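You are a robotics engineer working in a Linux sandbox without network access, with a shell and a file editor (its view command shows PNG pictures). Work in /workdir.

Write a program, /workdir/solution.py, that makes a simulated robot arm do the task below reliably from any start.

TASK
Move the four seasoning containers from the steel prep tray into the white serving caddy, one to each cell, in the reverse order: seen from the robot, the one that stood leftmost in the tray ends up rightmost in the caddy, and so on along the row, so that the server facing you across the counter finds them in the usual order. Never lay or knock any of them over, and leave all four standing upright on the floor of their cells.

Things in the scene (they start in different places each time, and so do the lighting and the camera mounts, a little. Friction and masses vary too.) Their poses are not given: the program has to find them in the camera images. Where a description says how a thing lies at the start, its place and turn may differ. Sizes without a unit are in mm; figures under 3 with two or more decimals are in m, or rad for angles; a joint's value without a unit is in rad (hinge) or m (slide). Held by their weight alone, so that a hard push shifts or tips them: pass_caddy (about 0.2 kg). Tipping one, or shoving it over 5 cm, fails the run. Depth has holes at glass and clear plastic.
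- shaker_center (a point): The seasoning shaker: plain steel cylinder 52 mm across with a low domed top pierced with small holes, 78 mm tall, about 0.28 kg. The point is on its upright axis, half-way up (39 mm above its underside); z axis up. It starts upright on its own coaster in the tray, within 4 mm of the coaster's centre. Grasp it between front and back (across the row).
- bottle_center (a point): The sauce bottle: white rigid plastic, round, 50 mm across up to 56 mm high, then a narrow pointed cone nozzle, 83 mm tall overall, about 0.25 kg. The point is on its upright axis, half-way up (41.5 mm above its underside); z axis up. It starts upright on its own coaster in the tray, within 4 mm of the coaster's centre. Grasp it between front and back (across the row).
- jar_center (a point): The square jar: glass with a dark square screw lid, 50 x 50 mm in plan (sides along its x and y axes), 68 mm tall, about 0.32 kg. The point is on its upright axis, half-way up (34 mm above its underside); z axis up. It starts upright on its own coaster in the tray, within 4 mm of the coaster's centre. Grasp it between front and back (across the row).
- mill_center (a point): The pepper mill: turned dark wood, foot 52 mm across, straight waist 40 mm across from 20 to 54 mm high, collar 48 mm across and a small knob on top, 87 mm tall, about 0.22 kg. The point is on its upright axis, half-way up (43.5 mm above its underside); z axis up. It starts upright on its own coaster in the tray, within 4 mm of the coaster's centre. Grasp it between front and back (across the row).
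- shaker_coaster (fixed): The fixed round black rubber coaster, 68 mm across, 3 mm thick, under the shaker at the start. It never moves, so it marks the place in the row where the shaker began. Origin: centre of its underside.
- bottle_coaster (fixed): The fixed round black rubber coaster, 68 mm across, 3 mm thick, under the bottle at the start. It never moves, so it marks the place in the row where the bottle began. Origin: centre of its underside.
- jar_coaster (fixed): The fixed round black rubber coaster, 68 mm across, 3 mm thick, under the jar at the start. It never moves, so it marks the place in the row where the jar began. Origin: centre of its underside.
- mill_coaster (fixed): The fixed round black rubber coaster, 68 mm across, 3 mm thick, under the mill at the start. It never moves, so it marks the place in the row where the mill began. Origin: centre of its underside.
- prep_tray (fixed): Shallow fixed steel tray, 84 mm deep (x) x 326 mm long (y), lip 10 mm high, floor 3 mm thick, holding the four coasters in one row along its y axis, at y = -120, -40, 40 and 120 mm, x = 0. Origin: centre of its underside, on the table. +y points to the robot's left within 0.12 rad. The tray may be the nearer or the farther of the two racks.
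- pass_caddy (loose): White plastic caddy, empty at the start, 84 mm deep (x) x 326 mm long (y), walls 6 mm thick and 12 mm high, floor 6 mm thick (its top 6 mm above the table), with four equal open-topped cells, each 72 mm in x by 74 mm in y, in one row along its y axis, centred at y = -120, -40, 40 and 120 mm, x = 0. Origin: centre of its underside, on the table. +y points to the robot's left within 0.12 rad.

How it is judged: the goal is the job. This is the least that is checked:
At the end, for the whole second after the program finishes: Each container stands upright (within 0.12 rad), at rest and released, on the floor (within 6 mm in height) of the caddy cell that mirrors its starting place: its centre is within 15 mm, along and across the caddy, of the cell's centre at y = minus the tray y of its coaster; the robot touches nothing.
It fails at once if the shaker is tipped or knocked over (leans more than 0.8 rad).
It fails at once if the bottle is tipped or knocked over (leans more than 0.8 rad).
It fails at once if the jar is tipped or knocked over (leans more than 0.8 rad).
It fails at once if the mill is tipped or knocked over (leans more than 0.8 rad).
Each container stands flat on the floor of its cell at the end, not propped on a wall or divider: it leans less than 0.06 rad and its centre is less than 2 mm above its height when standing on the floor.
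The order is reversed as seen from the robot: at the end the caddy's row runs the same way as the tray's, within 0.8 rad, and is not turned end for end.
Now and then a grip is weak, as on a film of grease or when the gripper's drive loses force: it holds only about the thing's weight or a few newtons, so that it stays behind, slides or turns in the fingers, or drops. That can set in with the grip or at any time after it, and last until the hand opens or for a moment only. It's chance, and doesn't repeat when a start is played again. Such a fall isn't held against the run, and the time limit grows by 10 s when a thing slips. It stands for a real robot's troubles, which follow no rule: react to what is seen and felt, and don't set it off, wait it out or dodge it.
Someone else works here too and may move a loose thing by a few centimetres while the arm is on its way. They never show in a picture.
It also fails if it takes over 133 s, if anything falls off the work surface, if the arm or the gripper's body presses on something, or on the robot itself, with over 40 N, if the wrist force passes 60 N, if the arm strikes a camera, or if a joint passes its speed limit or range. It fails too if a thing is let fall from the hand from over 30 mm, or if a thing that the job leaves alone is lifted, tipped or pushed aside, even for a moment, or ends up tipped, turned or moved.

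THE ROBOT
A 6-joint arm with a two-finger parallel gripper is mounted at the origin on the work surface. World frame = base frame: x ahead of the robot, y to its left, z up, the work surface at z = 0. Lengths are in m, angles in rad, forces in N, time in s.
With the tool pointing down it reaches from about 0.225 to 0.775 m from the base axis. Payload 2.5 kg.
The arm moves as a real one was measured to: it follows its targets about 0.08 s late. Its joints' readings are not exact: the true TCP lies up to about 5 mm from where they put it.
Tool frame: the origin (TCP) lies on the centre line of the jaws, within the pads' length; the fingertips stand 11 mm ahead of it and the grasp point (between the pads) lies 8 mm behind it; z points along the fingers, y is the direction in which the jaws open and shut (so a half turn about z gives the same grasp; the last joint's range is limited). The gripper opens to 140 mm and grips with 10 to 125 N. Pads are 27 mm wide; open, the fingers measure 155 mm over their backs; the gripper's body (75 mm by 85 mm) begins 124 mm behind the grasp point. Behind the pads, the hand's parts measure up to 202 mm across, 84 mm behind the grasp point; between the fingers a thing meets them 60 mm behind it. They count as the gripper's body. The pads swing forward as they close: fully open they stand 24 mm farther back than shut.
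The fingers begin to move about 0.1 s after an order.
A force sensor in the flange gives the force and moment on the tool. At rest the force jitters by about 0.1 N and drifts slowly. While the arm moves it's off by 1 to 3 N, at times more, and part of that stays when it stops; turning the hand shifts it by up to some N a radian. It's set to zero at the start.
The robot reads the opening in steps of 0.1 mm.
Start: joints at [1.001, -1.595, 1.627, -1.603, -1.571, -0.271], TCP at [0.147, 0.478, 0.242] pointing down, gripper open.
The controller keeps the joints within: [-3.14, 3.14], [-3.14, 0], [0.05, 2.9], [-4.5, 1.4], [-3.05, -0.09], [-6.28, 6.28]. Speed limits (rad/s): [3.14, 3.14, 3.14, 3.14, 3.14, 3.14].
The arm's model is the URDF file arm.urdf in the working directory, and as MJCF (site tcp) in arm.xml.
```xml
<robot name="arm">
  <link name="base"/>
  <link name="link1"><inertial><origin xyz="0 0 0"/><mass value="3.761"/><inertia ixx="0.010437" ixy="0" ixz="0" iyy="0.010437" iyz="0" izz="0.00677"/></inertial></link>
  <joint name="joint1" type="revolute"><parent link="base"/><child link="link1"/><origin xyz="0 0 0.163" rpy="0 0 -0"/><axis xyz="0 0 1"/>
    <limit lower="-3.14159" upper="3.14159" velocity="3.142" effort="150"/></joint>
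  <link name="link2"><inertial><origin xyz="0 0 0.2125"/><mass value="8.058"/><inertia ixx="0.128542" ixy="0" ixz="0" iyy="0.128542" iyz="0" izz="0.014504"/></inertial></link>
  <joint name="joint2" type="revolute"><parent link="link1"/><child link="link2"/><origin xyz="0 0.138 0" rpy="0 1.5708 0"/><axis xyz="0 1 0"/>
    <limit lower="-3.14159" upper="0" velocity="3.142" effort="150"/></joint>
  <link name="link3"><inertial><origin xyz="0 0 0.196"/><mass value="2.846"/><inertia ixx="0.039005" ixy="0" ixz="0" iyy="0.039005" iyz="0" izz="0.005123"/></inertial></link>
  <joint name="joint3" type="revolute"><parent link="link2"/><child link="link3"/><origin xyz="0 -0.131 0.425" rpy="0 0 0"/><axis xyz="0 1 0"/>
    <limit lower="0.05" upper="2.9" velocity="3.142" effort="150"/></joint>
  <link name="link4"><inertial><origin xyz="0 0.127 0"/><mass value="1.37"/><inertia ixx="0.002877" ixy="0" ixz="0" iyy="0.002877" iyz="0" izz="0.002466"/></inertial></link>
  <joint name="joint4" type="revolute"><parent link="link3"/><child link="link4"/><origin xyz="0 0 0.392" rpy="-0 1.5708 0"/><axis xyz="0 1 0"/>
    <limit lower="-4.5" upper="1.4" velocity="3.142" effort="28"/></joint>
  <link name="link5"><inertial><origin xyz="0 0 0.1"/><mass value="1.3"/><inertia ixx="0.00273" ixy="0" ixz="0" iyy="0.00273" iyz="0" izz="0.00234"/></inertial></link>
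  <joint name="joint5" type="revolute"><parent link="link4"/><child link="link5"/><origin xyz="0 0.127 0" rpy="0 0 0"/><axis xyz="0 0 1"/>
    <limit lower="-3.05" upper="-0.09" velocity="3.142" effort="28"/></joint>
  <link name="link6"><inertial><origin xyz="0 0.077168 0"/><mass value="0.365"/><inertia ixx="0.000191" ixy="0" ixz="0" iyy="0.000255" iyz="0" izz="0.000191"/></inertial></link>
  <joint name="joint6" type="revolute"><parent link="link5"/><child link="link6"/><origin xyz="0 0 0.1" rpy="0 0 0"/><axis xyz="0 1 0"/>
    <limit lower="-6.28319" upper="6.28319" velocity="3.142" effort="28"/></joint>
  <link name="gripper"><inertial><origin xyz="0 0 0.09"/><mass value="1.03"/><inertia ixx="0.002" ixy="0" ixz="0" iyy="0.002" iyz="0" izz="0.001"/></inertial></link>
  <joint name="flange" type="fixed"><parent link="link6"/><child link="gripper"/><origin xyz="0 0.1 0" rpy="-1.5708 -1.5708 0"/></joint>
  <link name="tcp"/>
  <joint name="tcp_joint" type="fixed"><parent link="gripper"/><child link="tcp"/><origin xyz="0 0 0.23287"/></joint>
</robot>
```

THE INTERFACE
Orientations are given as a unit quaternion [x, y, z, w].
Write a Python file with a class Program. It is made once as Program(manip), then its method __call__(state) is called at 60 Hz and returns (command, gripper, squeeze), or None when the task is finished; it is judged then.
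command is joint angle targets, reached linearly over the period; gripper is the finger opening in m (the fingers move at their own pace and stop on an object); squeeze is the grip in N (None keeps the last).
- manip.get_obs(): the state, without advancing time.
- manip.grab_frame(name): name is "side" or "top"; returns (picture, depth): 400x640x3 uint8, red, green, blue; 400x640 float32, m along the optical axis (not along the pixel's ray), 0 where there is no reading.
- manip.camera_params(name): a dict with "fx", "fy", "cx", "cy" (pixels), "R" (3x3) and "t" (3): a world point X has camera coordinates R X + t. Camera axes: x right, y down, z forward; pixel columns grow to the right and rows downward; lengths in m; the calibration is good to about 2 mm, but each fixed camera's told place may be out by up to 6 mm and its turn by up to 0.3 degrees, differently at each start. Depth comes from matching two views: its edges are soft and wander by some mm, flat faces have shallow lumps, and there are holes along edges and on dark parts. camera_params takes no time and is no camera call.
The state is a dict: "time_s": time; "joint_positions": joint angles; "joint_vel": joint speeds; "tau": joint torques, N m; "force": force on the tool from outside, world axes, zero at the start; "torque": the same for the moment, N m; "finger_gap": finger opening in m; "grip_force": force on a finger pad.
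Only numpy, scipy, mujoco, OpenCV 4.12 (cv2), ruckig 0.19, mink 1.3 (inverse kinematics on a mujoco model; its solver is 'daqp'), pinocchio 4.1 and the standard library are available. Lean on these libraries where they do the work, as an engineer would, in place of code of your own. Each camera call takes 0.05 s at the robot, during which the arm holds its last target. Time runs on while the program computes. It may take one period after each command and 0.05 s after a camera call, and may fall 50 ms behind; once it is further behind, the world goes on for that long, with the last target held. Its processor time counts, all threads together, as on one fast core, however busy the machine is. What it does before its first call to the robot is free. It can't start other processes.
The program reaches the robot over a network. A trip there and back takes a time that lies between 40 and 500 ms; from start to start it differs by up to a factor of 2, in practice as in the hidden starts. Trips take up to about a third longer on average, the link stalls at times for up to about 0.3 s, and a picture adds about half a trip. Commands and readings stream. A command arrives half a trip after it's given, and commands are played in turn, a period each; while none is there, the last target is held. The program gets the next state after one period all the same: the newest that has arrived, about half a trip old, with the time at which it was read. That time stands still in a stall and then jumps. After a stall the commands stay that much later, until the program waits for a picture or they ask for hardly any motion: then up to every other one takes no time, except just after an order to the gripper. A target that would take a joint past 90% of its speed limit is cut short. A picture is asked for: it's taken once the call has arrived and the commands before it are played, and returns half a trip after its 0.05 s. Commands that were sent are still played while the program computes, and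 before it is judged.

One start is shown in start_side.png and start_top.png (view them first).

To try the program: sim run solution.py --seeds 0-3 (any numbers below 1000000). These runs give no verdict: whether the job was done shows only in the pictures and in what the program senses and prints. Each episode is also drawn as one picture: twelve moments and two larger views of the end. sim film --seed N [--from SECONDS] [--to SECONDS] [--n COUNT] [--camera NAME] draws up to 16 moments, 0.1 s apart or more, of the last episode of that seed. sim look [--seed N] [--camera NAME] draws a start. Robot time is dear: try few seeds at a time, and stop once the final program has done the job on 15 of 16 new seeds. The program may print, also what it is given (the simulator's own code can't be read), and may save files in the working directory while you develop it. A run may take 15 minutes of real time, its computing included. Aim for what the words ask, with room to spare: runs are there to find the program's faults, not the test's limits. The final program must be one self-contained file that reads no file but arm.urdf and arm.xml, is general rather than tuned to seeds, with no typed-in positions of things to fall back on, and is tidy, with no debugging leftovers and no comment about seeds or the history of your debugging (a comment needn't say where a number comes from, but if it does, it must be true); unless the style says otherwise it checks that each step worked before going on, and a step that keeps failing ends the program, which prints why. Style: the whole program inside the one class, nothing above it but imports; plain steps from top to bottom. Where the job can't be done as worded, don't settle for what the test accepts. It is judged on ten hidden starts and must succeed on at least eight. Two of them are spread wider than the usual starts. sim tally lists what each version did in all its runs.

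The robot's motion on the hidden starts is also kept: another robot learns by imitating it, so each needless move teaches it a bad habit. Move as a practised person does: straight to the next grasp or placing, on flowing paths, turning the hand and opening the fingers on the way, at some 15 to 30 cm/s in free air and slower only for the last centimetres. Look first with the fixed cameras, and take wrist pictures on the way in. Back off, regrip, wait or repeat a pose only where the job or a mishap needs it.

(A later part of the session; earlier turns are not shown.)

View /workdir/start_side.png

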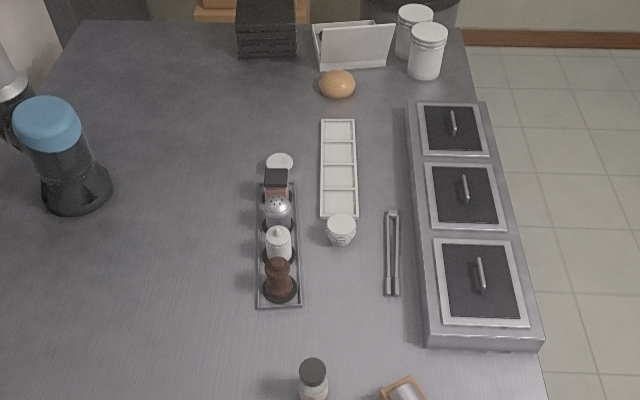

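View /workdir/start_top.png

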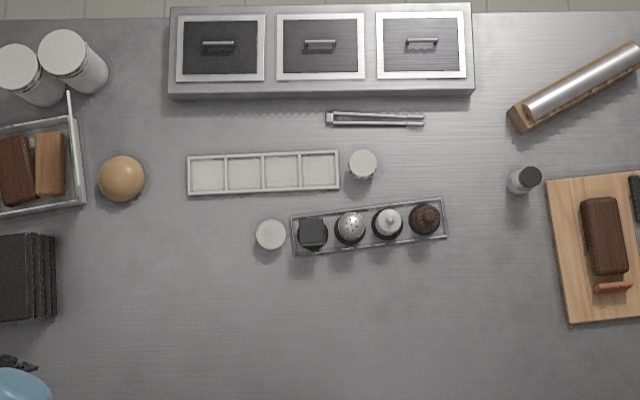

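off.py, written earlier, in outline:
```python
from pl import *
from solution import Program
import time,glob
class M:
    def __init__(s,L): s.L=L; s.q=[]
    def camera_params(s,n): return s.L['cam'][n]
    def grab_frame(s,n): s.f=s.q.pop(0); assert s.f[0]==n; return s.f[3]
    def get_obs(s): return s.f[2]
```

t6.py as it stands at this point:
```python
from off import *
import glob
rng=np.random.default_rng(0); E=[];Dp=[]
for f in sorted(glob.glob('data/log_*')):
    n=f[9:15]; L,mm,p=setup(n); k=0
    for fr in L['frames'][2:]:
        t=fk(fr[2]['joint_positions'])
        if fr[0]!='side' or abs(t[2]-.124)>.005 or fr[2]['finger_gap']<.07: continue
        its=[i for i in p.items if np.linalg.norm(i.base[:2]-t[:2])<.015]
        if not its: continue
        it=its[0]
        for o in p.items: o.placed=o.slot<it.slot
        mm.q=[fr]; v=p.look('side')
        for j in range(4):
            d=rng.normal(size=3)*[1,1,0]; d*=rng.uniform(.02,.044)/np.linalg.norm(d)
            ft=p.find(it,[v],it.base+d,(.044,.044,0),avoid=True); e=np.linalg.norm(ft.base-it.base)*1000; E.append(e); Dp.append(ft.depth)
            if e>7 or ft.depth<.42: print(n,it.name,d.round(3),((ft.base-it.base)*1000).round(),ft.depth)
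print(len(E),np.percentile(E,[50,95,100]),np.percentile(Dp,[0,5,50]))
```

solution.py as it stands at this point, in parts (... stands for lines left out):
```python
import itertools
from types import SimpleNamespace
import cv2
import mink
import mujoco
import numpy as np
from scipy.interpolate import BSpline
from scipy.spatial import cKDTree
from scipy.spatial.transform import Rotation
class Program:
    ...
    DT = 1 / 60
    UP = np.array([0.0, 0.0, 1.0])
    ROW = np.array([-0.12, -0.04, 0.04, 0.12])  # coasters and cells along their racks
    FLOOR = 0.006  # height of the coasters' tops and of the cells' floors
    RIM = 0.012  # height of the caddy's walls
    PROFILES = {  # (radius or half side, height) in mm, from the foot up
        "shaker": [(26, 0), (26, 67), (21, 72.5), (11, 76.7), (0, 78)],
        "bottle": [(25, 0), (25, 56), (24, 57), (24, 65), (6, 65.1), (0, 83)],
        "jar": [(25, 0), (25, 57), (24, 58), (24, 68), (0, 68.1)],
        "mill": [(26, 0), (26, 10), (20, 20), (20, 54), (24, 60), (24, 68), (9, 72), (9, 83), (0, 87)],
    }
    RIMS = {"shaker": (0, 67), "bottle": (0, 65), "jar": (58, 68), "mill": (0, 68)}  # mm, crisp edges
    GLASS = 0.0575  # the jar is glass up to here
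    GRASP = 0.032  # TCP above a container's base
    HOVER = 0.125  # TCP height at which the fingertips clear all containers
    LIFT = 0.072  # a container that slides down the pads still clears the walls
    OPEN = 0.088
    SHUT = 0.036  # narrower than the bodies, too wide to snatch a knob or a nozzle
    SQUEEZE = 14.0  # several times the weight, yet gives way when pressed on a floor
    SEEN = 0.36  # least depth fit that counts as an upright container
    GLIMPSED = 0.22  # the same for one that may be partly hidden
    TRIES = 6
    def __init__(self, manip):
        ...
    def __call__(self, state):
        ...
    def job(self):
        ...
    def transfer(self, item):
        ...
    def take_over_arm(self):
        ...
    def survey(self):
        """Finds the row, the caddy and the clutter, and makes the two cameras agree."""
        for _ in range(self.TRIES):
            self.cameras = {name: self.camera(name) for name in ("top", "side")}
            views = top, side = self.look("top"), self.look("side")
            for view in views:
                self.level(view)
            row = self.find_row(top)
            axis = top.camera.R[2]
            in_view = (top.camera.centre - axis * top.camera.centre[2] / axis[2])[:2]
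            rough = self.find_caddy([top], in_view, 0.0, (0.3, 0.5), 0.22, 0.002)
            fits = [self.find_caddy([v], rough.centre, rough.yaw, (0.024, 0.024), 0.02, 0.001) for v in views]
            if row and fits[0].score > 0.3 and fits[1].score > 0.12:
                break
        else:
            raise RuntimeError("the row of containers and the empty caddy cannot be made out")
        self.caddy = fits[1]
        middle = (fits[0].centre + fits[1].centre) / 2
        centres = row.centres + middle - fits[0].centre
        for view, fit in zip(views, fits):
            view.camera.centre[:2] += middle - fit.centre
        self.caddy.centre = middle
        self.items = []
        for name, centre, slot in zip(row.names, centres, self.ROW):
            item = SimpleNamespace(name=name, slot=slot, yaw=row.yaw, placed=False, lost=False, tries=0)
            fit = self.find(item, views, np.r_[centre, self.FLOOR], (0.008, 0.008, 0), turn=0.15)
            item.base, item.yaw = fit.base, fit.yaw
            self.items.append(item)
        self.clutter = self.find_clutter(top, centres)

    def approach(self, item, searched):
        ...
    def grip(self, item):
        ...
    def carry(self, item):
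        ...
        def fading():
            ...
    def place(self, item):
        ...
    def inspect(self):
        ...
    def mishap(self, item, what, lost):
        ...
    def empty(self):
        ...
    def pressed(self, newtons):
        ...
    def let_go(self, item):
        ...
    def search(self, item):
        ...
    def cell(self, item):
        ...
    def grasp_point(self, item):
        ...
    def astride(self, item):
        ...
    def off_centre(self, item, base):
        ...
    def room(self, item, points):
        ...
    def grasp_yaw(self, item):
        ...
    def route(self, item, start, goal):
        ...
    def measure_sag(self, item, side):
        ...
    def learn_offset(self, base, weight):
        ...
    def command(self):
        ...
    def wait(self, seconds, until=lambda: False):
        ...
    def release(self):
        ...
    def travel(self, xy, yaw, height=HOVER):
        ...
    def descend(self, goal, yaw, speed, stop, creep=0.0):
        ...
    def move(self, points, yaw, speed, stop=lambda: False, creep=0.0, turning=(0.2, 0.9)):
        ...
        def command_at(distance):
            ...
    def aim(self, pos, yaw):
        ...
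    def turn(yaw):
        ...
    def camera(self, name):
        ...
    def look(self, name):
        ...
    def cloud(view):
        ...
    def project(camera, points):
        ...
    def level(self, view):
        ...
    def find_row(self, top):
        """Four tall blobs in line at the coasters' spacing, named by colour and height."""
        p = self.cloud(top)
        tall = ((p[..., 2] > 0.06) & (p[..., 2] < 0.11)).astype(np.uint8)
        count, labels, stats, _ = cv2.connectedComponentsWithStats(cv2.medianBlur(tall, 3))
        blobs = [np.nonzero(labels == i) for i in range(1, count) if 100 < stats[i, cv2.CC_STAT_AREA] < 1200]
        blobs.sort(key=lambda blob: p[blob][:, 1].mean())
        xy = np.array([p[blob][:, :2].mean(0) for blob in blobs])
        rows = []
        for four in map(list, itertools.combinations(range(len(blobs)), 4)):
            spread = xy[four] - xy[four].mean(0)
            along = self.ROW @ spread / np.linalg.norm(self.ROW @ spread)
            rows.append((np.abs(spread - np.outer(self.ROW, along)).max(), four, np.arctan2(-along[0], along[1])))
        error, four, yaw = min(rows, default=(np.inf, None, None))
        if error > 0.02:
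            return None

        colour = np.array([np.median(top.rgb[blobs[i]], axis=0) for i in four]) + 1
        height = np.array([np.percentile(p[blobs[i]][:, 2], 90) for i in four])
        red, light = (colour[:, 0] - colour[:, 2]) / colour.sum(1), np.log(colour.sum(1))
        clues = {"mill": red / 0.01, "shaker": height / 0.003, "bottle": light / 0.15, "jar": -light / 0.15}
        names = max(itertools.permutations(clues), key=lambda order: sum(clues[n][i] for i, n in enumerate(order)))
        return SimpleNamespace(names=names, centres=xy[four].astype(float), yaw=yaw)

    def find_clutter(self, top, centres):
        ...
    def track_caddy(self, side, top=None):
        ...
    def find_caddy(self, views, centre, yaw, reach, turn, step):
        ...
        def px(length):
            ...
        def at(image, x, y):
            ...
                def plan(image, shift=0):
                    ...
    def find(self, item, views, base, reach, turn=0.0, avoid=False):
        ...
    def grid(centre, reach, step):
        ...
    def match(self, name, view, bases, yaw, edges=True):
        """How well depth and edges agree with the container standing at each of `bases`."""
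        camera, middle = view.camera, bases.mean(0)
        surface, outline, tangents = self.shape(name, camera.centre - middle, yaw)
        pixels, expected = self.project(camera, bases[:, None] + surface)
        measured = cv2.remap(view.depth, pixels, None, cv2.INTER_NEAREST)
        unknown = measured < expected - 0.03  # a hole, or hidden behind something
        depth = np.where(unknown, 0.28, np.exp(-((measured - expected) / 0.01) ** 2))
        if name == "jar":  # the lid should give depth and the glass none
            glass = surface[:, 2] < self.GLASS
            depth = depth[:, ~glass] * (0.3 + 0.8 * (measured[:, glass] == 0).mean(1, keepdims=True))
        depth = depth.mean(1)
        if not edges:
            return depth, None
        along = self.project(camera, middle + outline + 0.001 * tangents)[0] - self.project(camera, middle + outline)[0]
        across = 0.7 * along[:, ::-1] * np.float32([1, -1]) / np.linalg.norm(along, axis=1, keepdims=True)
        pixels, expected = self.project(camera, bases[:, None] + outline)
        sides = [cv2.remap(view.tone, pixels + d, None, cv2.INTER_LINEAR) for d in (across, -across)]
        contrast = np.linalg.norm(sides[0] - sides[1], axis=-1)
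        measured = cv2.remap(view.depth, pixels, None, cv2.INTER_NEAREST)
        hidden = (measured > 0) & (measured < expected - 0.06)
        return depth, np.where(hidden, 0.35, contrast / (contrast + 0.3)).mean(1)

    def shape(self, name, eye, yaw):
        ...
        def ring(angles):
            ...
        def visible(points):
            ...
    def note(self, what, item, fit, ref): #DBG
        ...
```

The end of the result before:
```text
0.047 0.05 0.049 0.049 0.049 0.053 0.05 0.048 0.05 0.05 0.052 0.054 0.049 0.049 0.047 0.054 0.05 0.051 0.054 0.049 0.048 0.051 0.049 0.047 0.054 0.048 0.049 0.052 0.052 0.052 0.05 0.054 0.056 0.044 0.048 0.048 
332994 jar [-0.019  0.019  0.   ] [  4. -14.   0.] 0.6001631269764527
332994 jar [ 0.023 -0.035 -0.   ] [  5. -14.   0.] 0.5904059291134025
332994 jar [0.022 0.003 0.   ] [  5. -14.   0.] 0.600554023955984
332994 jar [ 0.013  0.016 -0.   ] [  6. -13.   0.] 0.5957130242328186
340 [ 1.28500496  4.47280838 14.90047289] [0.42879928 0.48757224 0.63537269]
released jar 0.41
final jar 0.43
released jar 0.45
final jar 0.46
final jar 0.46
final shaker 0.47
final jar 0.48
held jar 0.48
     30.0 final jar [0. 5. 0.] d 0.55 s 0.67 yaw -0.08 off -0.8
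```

```bash
cd /workdir; cat > t7.py <<'E'
from off import *
np.set_printoptions(precision=2,suppress=True,linewidth=200)
L,mm,p=setup('332994'); it=p.items[0]; ims=[]
for i,b in ((2,it.base),(6,p.cell(it)+[-.004,0,0])):
  mm.q=[L['frames'][i]]; v=p.look('side')
  B=b+np.arange(-20,12,2)[:,None]*[0,.001,0]+[.002,0,0]
  for yaw in (it.yaw,.13,.05):
    d,e=p.match('jar',v,B,yaw); print(yaw,d,'\n',e)
  u=p.project(v.camera,b+[0,0,.035])[0].astype(int); z=p.cloud(v)[...,2]
  h=cv2.applyColorMap(np.clip((z+0.01)/0.1*255,0,255).astype('u1'),cv2.COLORMAP_TURBO); h[v.depth==0]=0
  for im in (v.rgb[...,::-1],h):
    im=cv2.resize(im,None,fx=7,fy=7,interpolation=cv2.INTER_NEAREST)
    for w in p.project(v.camera,p.shape('jar',v.camera.centre-b,it.yaw if i==2 else .05)[1]+b)[0]: cv2.circle(im,tuple(((w+.5)*7).astype(int)),2,(255,0,255),-1)
    ims.append(im[u[1]*7-250:u[1]*7+250,u[0]*7-200:u[0]*7+200])
cv2.imwrite('m.png',np.hstack(ims))
E
python3 t7.py
```

View /workdir/m.png

```text
0.13713652775675472 [0.36 0.38 0.4  0.41 0.41 0.39 0.38 0.36 0.35 0.33 0.33 0.28 0.26 0.24 0.22 0.19] 
 [0.45 0.45 0.49 0.55 0.51 0.5  0.48 0.48 0.45 0.39 0.4  0.41 0.42 0.42 0.45 0.44]
0.13 [0.35 0.39 0.39 0.41 0.41 0.39 0.38 0.36 0.34 0.32 0.32 0.27 0.27 0.24 0.22 0.19] 
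 [0.45 0.46 0.5  0.55 0.51 0.49 0.47 0.48 0.45 0.39 0.4  0.41 0.41 0.42 0.44 0.45]
0.05 [0.35 0.36 0.38 0.38 0.4  0.37 0.37 0.35 0.32 0.29 0.28 0.25 0.23 0.22 0.2  0.18] 
 [0.45 0.43 0.49 0.53 0.48 0.46 0.46 0.46 0.46 0.41 0.42 0.42 0.43 0.42 0.43 0.44]
0.13713652775675472 [0.21 0.21 0.21 0.21 0.21 0.21 0.22 0.22 0.22 0.22 0.22 0.23 0.22 0.19 0.18 0.15] 
 [0.19 0.18 0.21 0.25 0.25 0.22 0.24 0.3  0.36 0.39 0.37 0.33 0.29 0.3  0.33 0.32]
0.13 [0.21 0.22 0.22 0.22 0.21 0.22 0.22 0.22 0.22 0.22 0.22 0.23 0.22 0.21 0.18 0.15] 
 [0.19 0.18 0.21 0.25 0.25 0.22 0.24 0.3  0.36 0.39 0.37 0.33 0.28 0.3  0.33 0.32]
0.05 [0.23 0.23 0.22 0.23 0.21 0.2  0.22 0.23 0.24 0.24 0.26 0.24 0.24 0.21 0.21 0.18] 
 [0.19 0.2  0.21 0.28 0.29 0.28 0.28 0.35 0.42 0.44 0.41 0.33 0.25 0.25 0.29 0.29]
```

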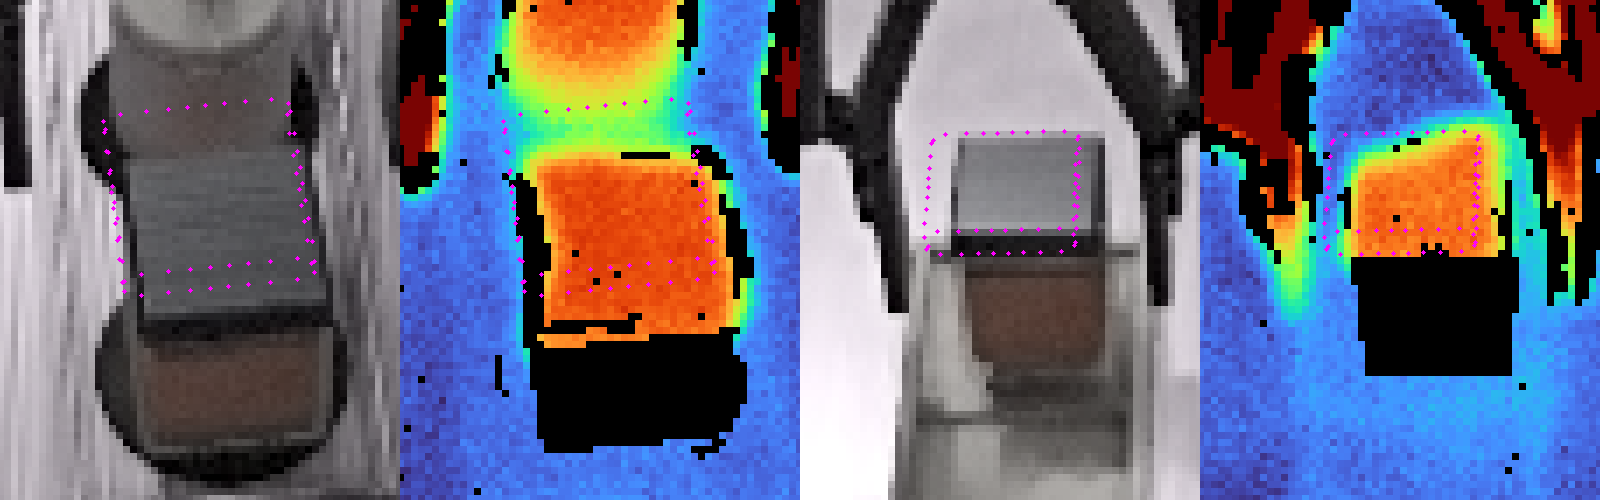

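```bash
cd /workdir; cat > t8.py <<'E'
from off import *
np.set_printoptions(precision=2,suppress=True,linewidth=220)
L,mm,p=setup('332994'); it=p.items[0]; print(it.base*1000,it.yaw)
mm.q=list(L['frames'][:2]); V=[p.look('top'),p.look('side')]; print(p.find_row(V[0]).centres*1000)
for v in V:
    f=p.find(it,[v],it.base,(.03,.03,0)); print(f.base*1000,f.depth,f.score)
f=p.find(it,V,it.base,(.03,.03,0)); print(f.base*1000,f.depth,f.score)
mm.q=[L['frames'][6]]; v=p.look('side'); it.yaw=p.caddy.yaw; b=p.cell(it)
f=p.find(it,[v],b,(.02,.02,0)); print((f.base-b)*1000,f.depth,f.score)
B=p.grid(b,(.016,.016,0),.004); d,e=p.match('jar',v,B,it.yaw); print(d.reshape(9,9));print(e.reshape(9,9))
E
python3 t8.py
```

```text
[ 567.29 -255.83    6.  ] 0.13713652775675472
[[ 556.29 -251.83]
 [ 560.03 -188.53]
 [ 550.12 -106.25]
 [ 543.92  -27.25]]
[ 569.29 -267.83    6.  ] 0.6151068310743576 0.7436260864637839
[ 573.29 -269.83    6.  ] 0.5046439246231691 0.7468703772898835
[ 570.29 -268.83    6.  ] 0.6151068310743576 0.7065146975031062
[-1. -2.  0.] 0.27983125650269647 0.5548311309217584
[[0.2  0.19 0.24 0.23 0.22 0.19 0.22 0.16 0.16]
 [0.2  0.19 0.24 0.21 0.22 0.19 0.2  0.16 0.15]
 [0.21 0.2  0.24 0.24 0.22 0.19 0.22 0.18 0.18]
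 [0.24 0.19 0.26 0.24 0.24 0.2  0.21 0.17 0.2 ]
 [0.23 0.21 0.26 0.23 0.24 0.24 0.21 0.17 0.23]
 [0.22 0.21 0.23 0.22 0.22 0.21 0.18 0.17 0.22]
 [0.19 0.21 0.21 0.21 0.19 0.18 0.15 0.16 0.24]
 [0.17 0.17 0.18 0.18 0.15 0.17 0.13 0.14 0.21]
 [0.15 0.13 0.14 0.15 0.12 0.13 0.11 0.15 0.19]]
[[0.3  0.29 0.25 0.17 0.3  0.38 0.45 0.18 0.3 ]
 [0.32 0.33 0.29 0.22 0.39 0.48 0.54 0.24 0.38]
 [0.32 0.33 0.26 0.2  0.36 0.44 0.46 0.18 0.37]
 [0.39 0.42 0.36 0.35 0.52 0.62 0.58 0.32 0.53]
 [0.38 0.41 0.34 0.34 0.53 0.66 0.58 0.37 0.56]
 [0.29 0.27 0.2  0.18 0.38 0.5  0.4  0.26 0.46]
 [0.33 0.29 0.22 0.21 0.41 0.5  0.39 0.29 0.46]
 [0.3  0.24 0.17 0.19 0.38 0.45 0.35 0.3  0.41]
 [0.22 0.15 0.07 0.1  0.26 0.34 0.27 0.26 0.34]]
```

```bash
cd /workdir; python3 - <<'E'
s=open('solution.py').read()
def rep(a,b):
    global s
    assert s.count(a)==1,a
    s=s.replace(a,b)
rep("cv2.connectedComponentsWithStats(cv2.medianBlur(tall, 3))","cv2.connectedComponentsWithStats(cv2.medianBlur(tall, 3) & tall)")
rep("(0.008, 0.008, 0), turn=0.15","(0.012, 0.012, 0), turn=0.15")
rep('''        depth = np.where(unknown, 0.28, np.exp(-((measured - expected) / 0.01) ** 2))
''','''        spread = 0.015 if name == "jar" else 0.01  # a flat lid blurs into what lies behind it
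        depth = np.where(unknown, 0.28, np.exp(-((measured - expected) / spread) ** 2))
''')
rep("(0.3 + 0.8 * (measured[:, glass] == 0).mean(1, keepdims=True))","(0.3 + 0.7 * (measured[:, glass] == 0).mean(1, keepdims=True) ** 2)")
open('solution.py','w').write(s)
E
python3 t8.py | head -9;  OMP_NUM_THREADS=1 python3 t6.py
cat > t9.py <<'E'
from off import *
import glob
np.set_printoptions(precision=2,suppress=True,linewidth=220)
R={};B=[]
for f in sorted(glob.glob('data/log_*')):
    n=f[9:15]
    if n in('402030','422347','227581','516805'): continue
    L,mm,p=setup(n); mm.q=[L['frames'][0]]; row=p.find_row(p.look('top')); B.append(np.abs(row.centres-[i.base[:2] for i in p.items]).max()*1000)
    assert row.names==tuple(i.name for i in p.items)
    for fr in L['frames'][2:]:
        t=fk(fr[2]['joint_positions'])
        if fr[0]!='side': continue
        its=[i for i in p.items if np.linalg.norm(p.cell(i)[:2]-t[:2])<.015]
        if not its or t[2]>.115: continue
        it=its[0]; it.yaw=p.caddy.yaw; mm.q=[fr]; v=p.look('side')
        if t[2]<.05: ft=p.find(it,[v],p.cell(it),(.02,.02,0)); k='rel'; e=ft.base-p.cell(it)
        else: nom=t-[0,0,.032]; ft=p.find(it,[v],nom-[0,0,.024],(.012,.002,.028)); k='held'; e=ft.base-nom
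        R.setdefault((k,it.name),[]).append(np.r_[e*1000,ft.depth])
print('blob err',np.round(B))
for k in sorted(R): r=np.array(R[k]); print(k,len(r),'mean',r.mean(0),'sd',r.std(0),'max',np.abs(r[:,:3]).max(0),'min depth %.2f'%r[:,3].min())
for n in ('422347','227581','516805'):
    L,mm,p=setup(n); it=p.items[n=='516805']; mm.q=list(L['frames'][-2:]); V=[p.look('side'),p.look('top')]
    t=fk(L['frames'][-1][2]['joint_positions']); b=np.r_[t[0]/.75,t[1]-.22,.006]
    r=p.find(it,V[1:],b,(.14,.14,0),avoid=True); ft=p.find(it,V,r.base,(.008,.008,.006),turn=np.pi/4); print('lying',it.name,r.depth,ft.depth)
E
OMP_NUM_THREADS=1 python3 t9.py
```

```text
[ 571.1  -268.72    6.  ] 0.16846804835525123
[[ 567.1  -263.72]
 [ 560.08 -188.51]
 [ 551.08 -106.67]
 [ 545.38  -27.3 ]]
[ 570.1  -268.72    6.  ] 0.5472102068492366 0.7240025153296957
[ 572.1  -269.72    6.  ] 0.4958974011514612 0.7317189908950309
[ 571.1  -268.72    6.  ] 0.5472102068492366 0.700581157025062
[ 5. -2.  0.] 0.279162674910474 0.7970071136238067
179234 jar [0.021 0.015 0.   ] [ 1. -2.  0.] 0.41881804400150763
179234 jar [-0.     0.024 -0.   ] [-0. -1.  0.] 0.41521256820666164
179234 jar [ 0.011  0.018 -0.   ] [ 0. -2.  0.] 0.4153512700940239
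179234 jar [-0.012 -0.032  0.   ] [ 0. -2.  0.] 0.41447592458709215
230661 jar [-0.015  0.017 -0.   ] [-1.  0.  0.] 0.41205585927238586
230661 jar [ 0.027  0.032 -0.   ] [-1.  1.  0.] 0.4053840018542376
230661 jar [-0.023  0.024 -0.   ] [1. 0. 0.] 0.39860173759580336
230661 jar [0.039 0.021 0.   ] [-1. -0.  0.] 0.4096161913840482
251869 jar [-0.041  0.006 -0.   ] [ 1. -0.  0.] 0.41374249460818824
251869 jar [-0.019 -0.012 -0.   ] [0. 0. 0.] 0.41516877505345334
251869 jar [ 0.036 -0.022 -0.   ] [0. 0. 0.] 0.4148564714280904
363499 jar [ 0.02  -0.014  0.   ] [ 0. -2.  0.] 0.39641688071374404
363499 jar [ 0.023  0.026 -0.   ] [ 1. -3.  0.] 0.3960204364713837
363499 jar [-0.018  0.027  0.   ] [ 0. -3.  0.] 0.39834950739190395
363499 jar [-0.012  0.041 -0.   ] [ 0. -3.  0.] 0.40149915617205173
363499 jar [0.013 0.02  0.   ] [-6. -4.  0.] 0.3501342880920274
363499 jar [0.028 0.022 0.   ] [-6. -3.  0.] 0.34773356167755604
363499 jar [ 0.038 -0.011 -0.   ] [-6. -3.  0.] 0.35090354108927646
363499 jar [ 0.023 -0.012 -0.   ] [-6. -3.  0.] 0.3544161244827325
546155 jar [ 0.032 -0.007  0.   ] [0. 0. 0.] 0.4114713636071595
546155 jar [ 0.025 -0.031  0.   ] [0. 1. 0.] 0.4065793556670469
546155 jar [-0.017 -0.033 -0.   ] [0. 0. 0.] 0.41220701748285815
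546155 jar [ 0.027  0.029 -0.   ] [-0.  0.  0.] 0.3879272122803049
340 [1.26007444 3.92580607 6.77655306] [0.34773356 0.41443925 0.63141692]
blob err [4. 3. 2. 4. 2. 3. 5. 3. 5. 4. 3. 3. 2. 3. 4. 5. 3. 3.]
('held', 'bottle') 18 mean [-3.61  0.58 -1.36  0.61] sd [2.28 0.89 1.57 0.04] max [8.  1.5 4. ] min depth 0.55
('held', 'jar') 18 mean [-2.78  0.42 -1.69  0.48] sd [3.3  1.3  2.8  0.06] max [7.5 1.5 9.5] min depth 0.38
('held', 'mill') 18 mean [-1.72  0.83  0.44  0.58] sd [2.22 1.03 1.91 0.04] max [5.5 1.5 6. ] min depth 0.52
('held', 'shaker') 18 mean [-3.64  0.17 -1.39  0.59] sd [3.76 1.4  1.88 0.05] max [11.   1.5  6. ] min depth 0.50
('rel', 'bottle') 18 mean [-0.33 -0.5   0.    0.63] sd [1.67 1.42 0.   0.06] max [3. 3. 0.] min depth 0.53
('rel', 'jar') 18 mean [0.   0.11 0.   0.49] sd [2.49 1.7  0.   0.12] max [5. 3. 0.] min depth 0.28
('rel', 'mill') 18 mean [0.44 1.   0.   0.64] sd [0.96 1.49 0.   0.05] max [2. 4. 0.] min depth 0.55
('rel', 'shaker') 18 mean [-0.22 -0.28  0.    0.65] sd [2.02 1.63 0.   0.05] max [4. 3. 0.] min depth 0.51
lying bottle 0.13006678173502106 0.24233050551643734
lying shaker 0.3143833121003046 0.33116636911243447
lying jar 0.20642925124530326 0.28217333860428867
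```

```bash
cd /workdir; cat > t10.py <<'E'
from off import *
np.set_printoptions(precision=0,suppress=True,linewidth=220)
for n,idx in (('332994',6),('230661',None),('363499',None),('251869',None)):
    L,mm,p=setup(n); it=[i for i in p.items if i.name=='jar'][0]
    if idx: fr=L['frames'][idx]; it.yaw=p.caddy.yaw; b=p.cell(it)
    else: b=it.base; fr=[f for f in L['frames'] if f[0]=='side' and np.linalg.norm(fk(f[2]['joint_positions'])[:2]-b[:2])<.015][0]
    mm.q=[fr]; v=p.look('side'); f=p.find(it,[v],b,(.02,.02,0))
    s=p.shape('jar',v.camera.centre-f.base,it.yaw)[0]; u,e=p.project(v.camera,(f.base+s)[None]); m_=cv2.remap(v.depth,u,None,cv2.INTER_NEAREST)[0]; g=s[:,2]<p.GLASS
    print(n,f.depth,'glass',g.sum(),(m_[g]==0).mean(),'lid',(~g).sum(),(m_[~g]==0).mean()); print(((m_-e[0])*1000)[~g]); print((s[g][m_[g]>0]*1000).T)
E
python3 t10.py
```

```text
332994 0.279162674910474 glass 125 0.76 lid 97 0.13402061855670103
[-1269. -1275.    50.    14.    -1.    12.    13.     8. -1253. -1253. -1253. -1253. -1253.    26. -1264.    39.    43.    64.    14.     2.     8. -1251.    -2.     4.    30. -1262.    49.    51.    53.    27.    20.
    40. -1280.    84.    66.    49.    38.    23.    25.     8.     4.     2.     2.     7. -1251.    45.    39.    37.    38.    17.    33. -1276.    79.    83.    37.    18.    12.    14.     6.     8.     9.    13.
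    36.    34.    20.    15.     8.    26.    43.    48.    25.    13.     8.     4.     9.    12.    13.    15.    15.    10.    10.    22.    19.    13.    11.    13.    13.    10.     8.    12.    14.    11.     8.
    15.    10.    12.    12.]
[[ 25.  24. -17.  -7.   1.   9.  19.  26.  25.  25.  26.  25. -24.  26.  25.  26.  24.  26.  25.  24.  25.  24.  24. -24.  24. -26. -25. -25. -25. -24.]
 [  1.  19. -26. -25. -25. -25. -24. -17.  -7.   1. -17.  -7. -19. -17.  -7. -17.  19. -17.   9.  19.   9.  19.  19. -19.  19.  17.   7.  -1.  -9. -19.]
 [  3.   3.   3.   3.   3.   3.   3.   3.   3.   8.   8.   8.  13.  13.  13.  18.  23.  23.  28.  28.  34.  34.  39.  39.  54.  54.  54.  54.  54.  54.]]
230661 0.40016219860025326 glass 165 0.6909090909090909 lid 101 0.1782178217821782
[   38.    51.    32.    34.    36.    59. -1007.    68.  -995.    -4.  -994.    -1.  -992.    35. -1002.    36.    35.    31.    30.    40. -1010. -1005.  -998.  -993.     3.    -2.    -3.     4.    20. -1000.    45.
    50.    30.     9.     1.     7.     9.    19.    33.    45. -1006. -1001.  -995.  -990.     6.    -0.     4.     4.  -990.    44.    28.    16.    11.     4.     3.    11.    11. -1016.    22.    32.  -999.  -992.
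     1.     1.     3.     1.    11.    29.     2.    -3.    -1.     1.     6.     8.    10.    10.     8.     5.    -1.     3.    -1.     2.    -1.    -4.     3.     5.     5.     4.     4.    -3.    -1.    -2.     0.
     1.     3.     1.    -0.    -1.     1.    -2.     1.]
[[ 26. -26. -10.  -2.   6.  16.  26. -24. -26.  24.  26.  26. -26.  24.  26. -26.  25.  26. -26.  24.  25.  26.  26. -24. -25. -26.  25.  26. -26.  24.  26. -26.  24.  24.  26.  26. -24. -24. -26.  24.  26.  26. -24.
  -24.  25.  26.  26. -24. -25. -26.  24.]
 [ 16.  -6. -24. -25. -26. -26.  16.  10.  -6. -20.   6.  16. -16. -20.   6. -16.  -2.   6. -16. -10.  -2.   6.  16.  20.   2. -16.  -2.  16.  -6. -20.  16.  -6. -20. -10.   6.  16.  20.  10.  -6. -10.   6.  16.  20.
   10.  -2.   6.  16.  20.   2. -16. -20.]
 [  3.   3.   3.   3.   3.   3.   8.   8.   8.   8.  13.  13.  13.  13.  18.  18.  23.  23.  23.  23.  28.  28.  28.  28.  28.  28.  34.  34.  34.  34.  39.  39.  39.  39.  44.  44.  44.  44.  44.  44.  49.  49.  49.
   49.  54.  54.  54.  54.  54.  54.  54.]]
363499 0.40105659815492717 glass 165 0.7090909090909091 lid 101 0.19801980198019803
[   35.    18.    30. -1184. -1178. -1173. -1167.    33. -1157.     3. -1159.    -2. -1161.    27.    21.    23.    28.    18. -1182. -1176. -1170. -1165. -1159.     4.     1.    -1.     1.     5.    30.    34.    23.
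    39.    27.    11.    15.     9.    10.     7. -1178. -1172. -1167. -1162. -1155.     4.    10.     4.     7.     5.    33. -1166.    16.    11.    25.    15.    10.    13.     5.    34. -1170. -1165.    11.    15.
     4.     1.     3.     7.    23.    11.     0.     5.     1.     5.    -3.     0.     1.    -1.     0.     0.     2.    -0.    -1.     2.    -1.     3.    -2.     2.    -4.    -1.     2.     3.     2.     0.    -4.
     2.    -2.    -3.     2.     1.     3.     3.    -4.]
[[-28. -23. -21. -13.   4.  22.  28. -23. -21. -26. -21.  21. -28. -25. -21.  21. -25. -23.  23.  21. -26. -23. -21.  23.  21. -21.  25.  23.  21. -25. -21.  25.  23.  21. -23. -21.  26.  25.  23.  21. -21.  26.  25.
   23.  21. -21.  28.  26.]
 [ 13. -12. -22. -28. -25. -21. -13. -12. -22.   4. -22.  22.  13.  -4. -22.  22.  -4. -12.  12.  22.   4. -12. -22.  12.  22. -22.   4.  12.  22.  -4. -22.   4.  12.  22. -12. -22.  -4.   4.  12.  22. -22.  -4.   4.
   12.  22. -22. -13.  -4.]
 [  3.   3.   3.   3.   3.   3.   3.   8.   8.  13.  13.  18.  18.  18.  18.  23.  23.  23.  28.  28.  28.  28.  28.  34.  34.  34.  39.  39.  39.  39.  39.  44.  44.  44.  44.  44.  44.  49.  49.  49.  49.  49.  54.
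   54.  54.  54.  54.  54.]]
251869 0.41765533153204965 glass 129 0.7596899224806202 lid 101 0.3564356435643564
[-1288. -1293. -1300.    25.    43.    34. -1282.    72. -1271. -1271. -1271. -1271.     4. -1276. -1282. -1286. -1291. -1297.    34.    32. -1285. -1280. -1273. -1269.     6.     4.    -3.     4. -1274. -1280. -1282.
 -1287. -1294.    14.     5.     9. -1298. -1298.    61.    64.    55. -1276. -1270.    21.     4.     4.     2.     5. -1270. -1277. -1280. -1285. -1292.     9.    14.    15. -1294. -1292.    46.    43.    37.    41.
     6.    10.     1.    -5. -1268. -1275.     8.     5.     1.    11.    12. -1291.    15.    18.    14.     9.     0.    -4.    -1.     4.    -3.    -0.    -2.     2.     6.    11.     9.     2.    -7.     0.    -2.
     5.     2.     3.    -1.    -3.    -4.     2.    -1.]
[[ 25.  24.  24. -24. -17.  -7.   2.  10.  20.  26.  25.  25.  24.  24. -24.  25.  24. -24. -24. -24. -24. -24. -24. -26. -25. -24. -24.  24. -26. -25. -24.]
 [  2.  10.  20. -20. -26. -25. -25. -24. -24. -17.  -7.   2.  10.  20. -20.  -7.  20. -20. -20. -20. -20. -20. -20.  17.   7. -10. -20.  20.  17.   7. -20.]
 [  3.   3.   3.   3.   3.   3.   3.   3.   3.   3.   3.   8.   8.   8.   8.   8.  13.  13.  18.  23.  28.  39.  44.  49.  49.  49.  49.  54.  54.  54.  54.]]
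```

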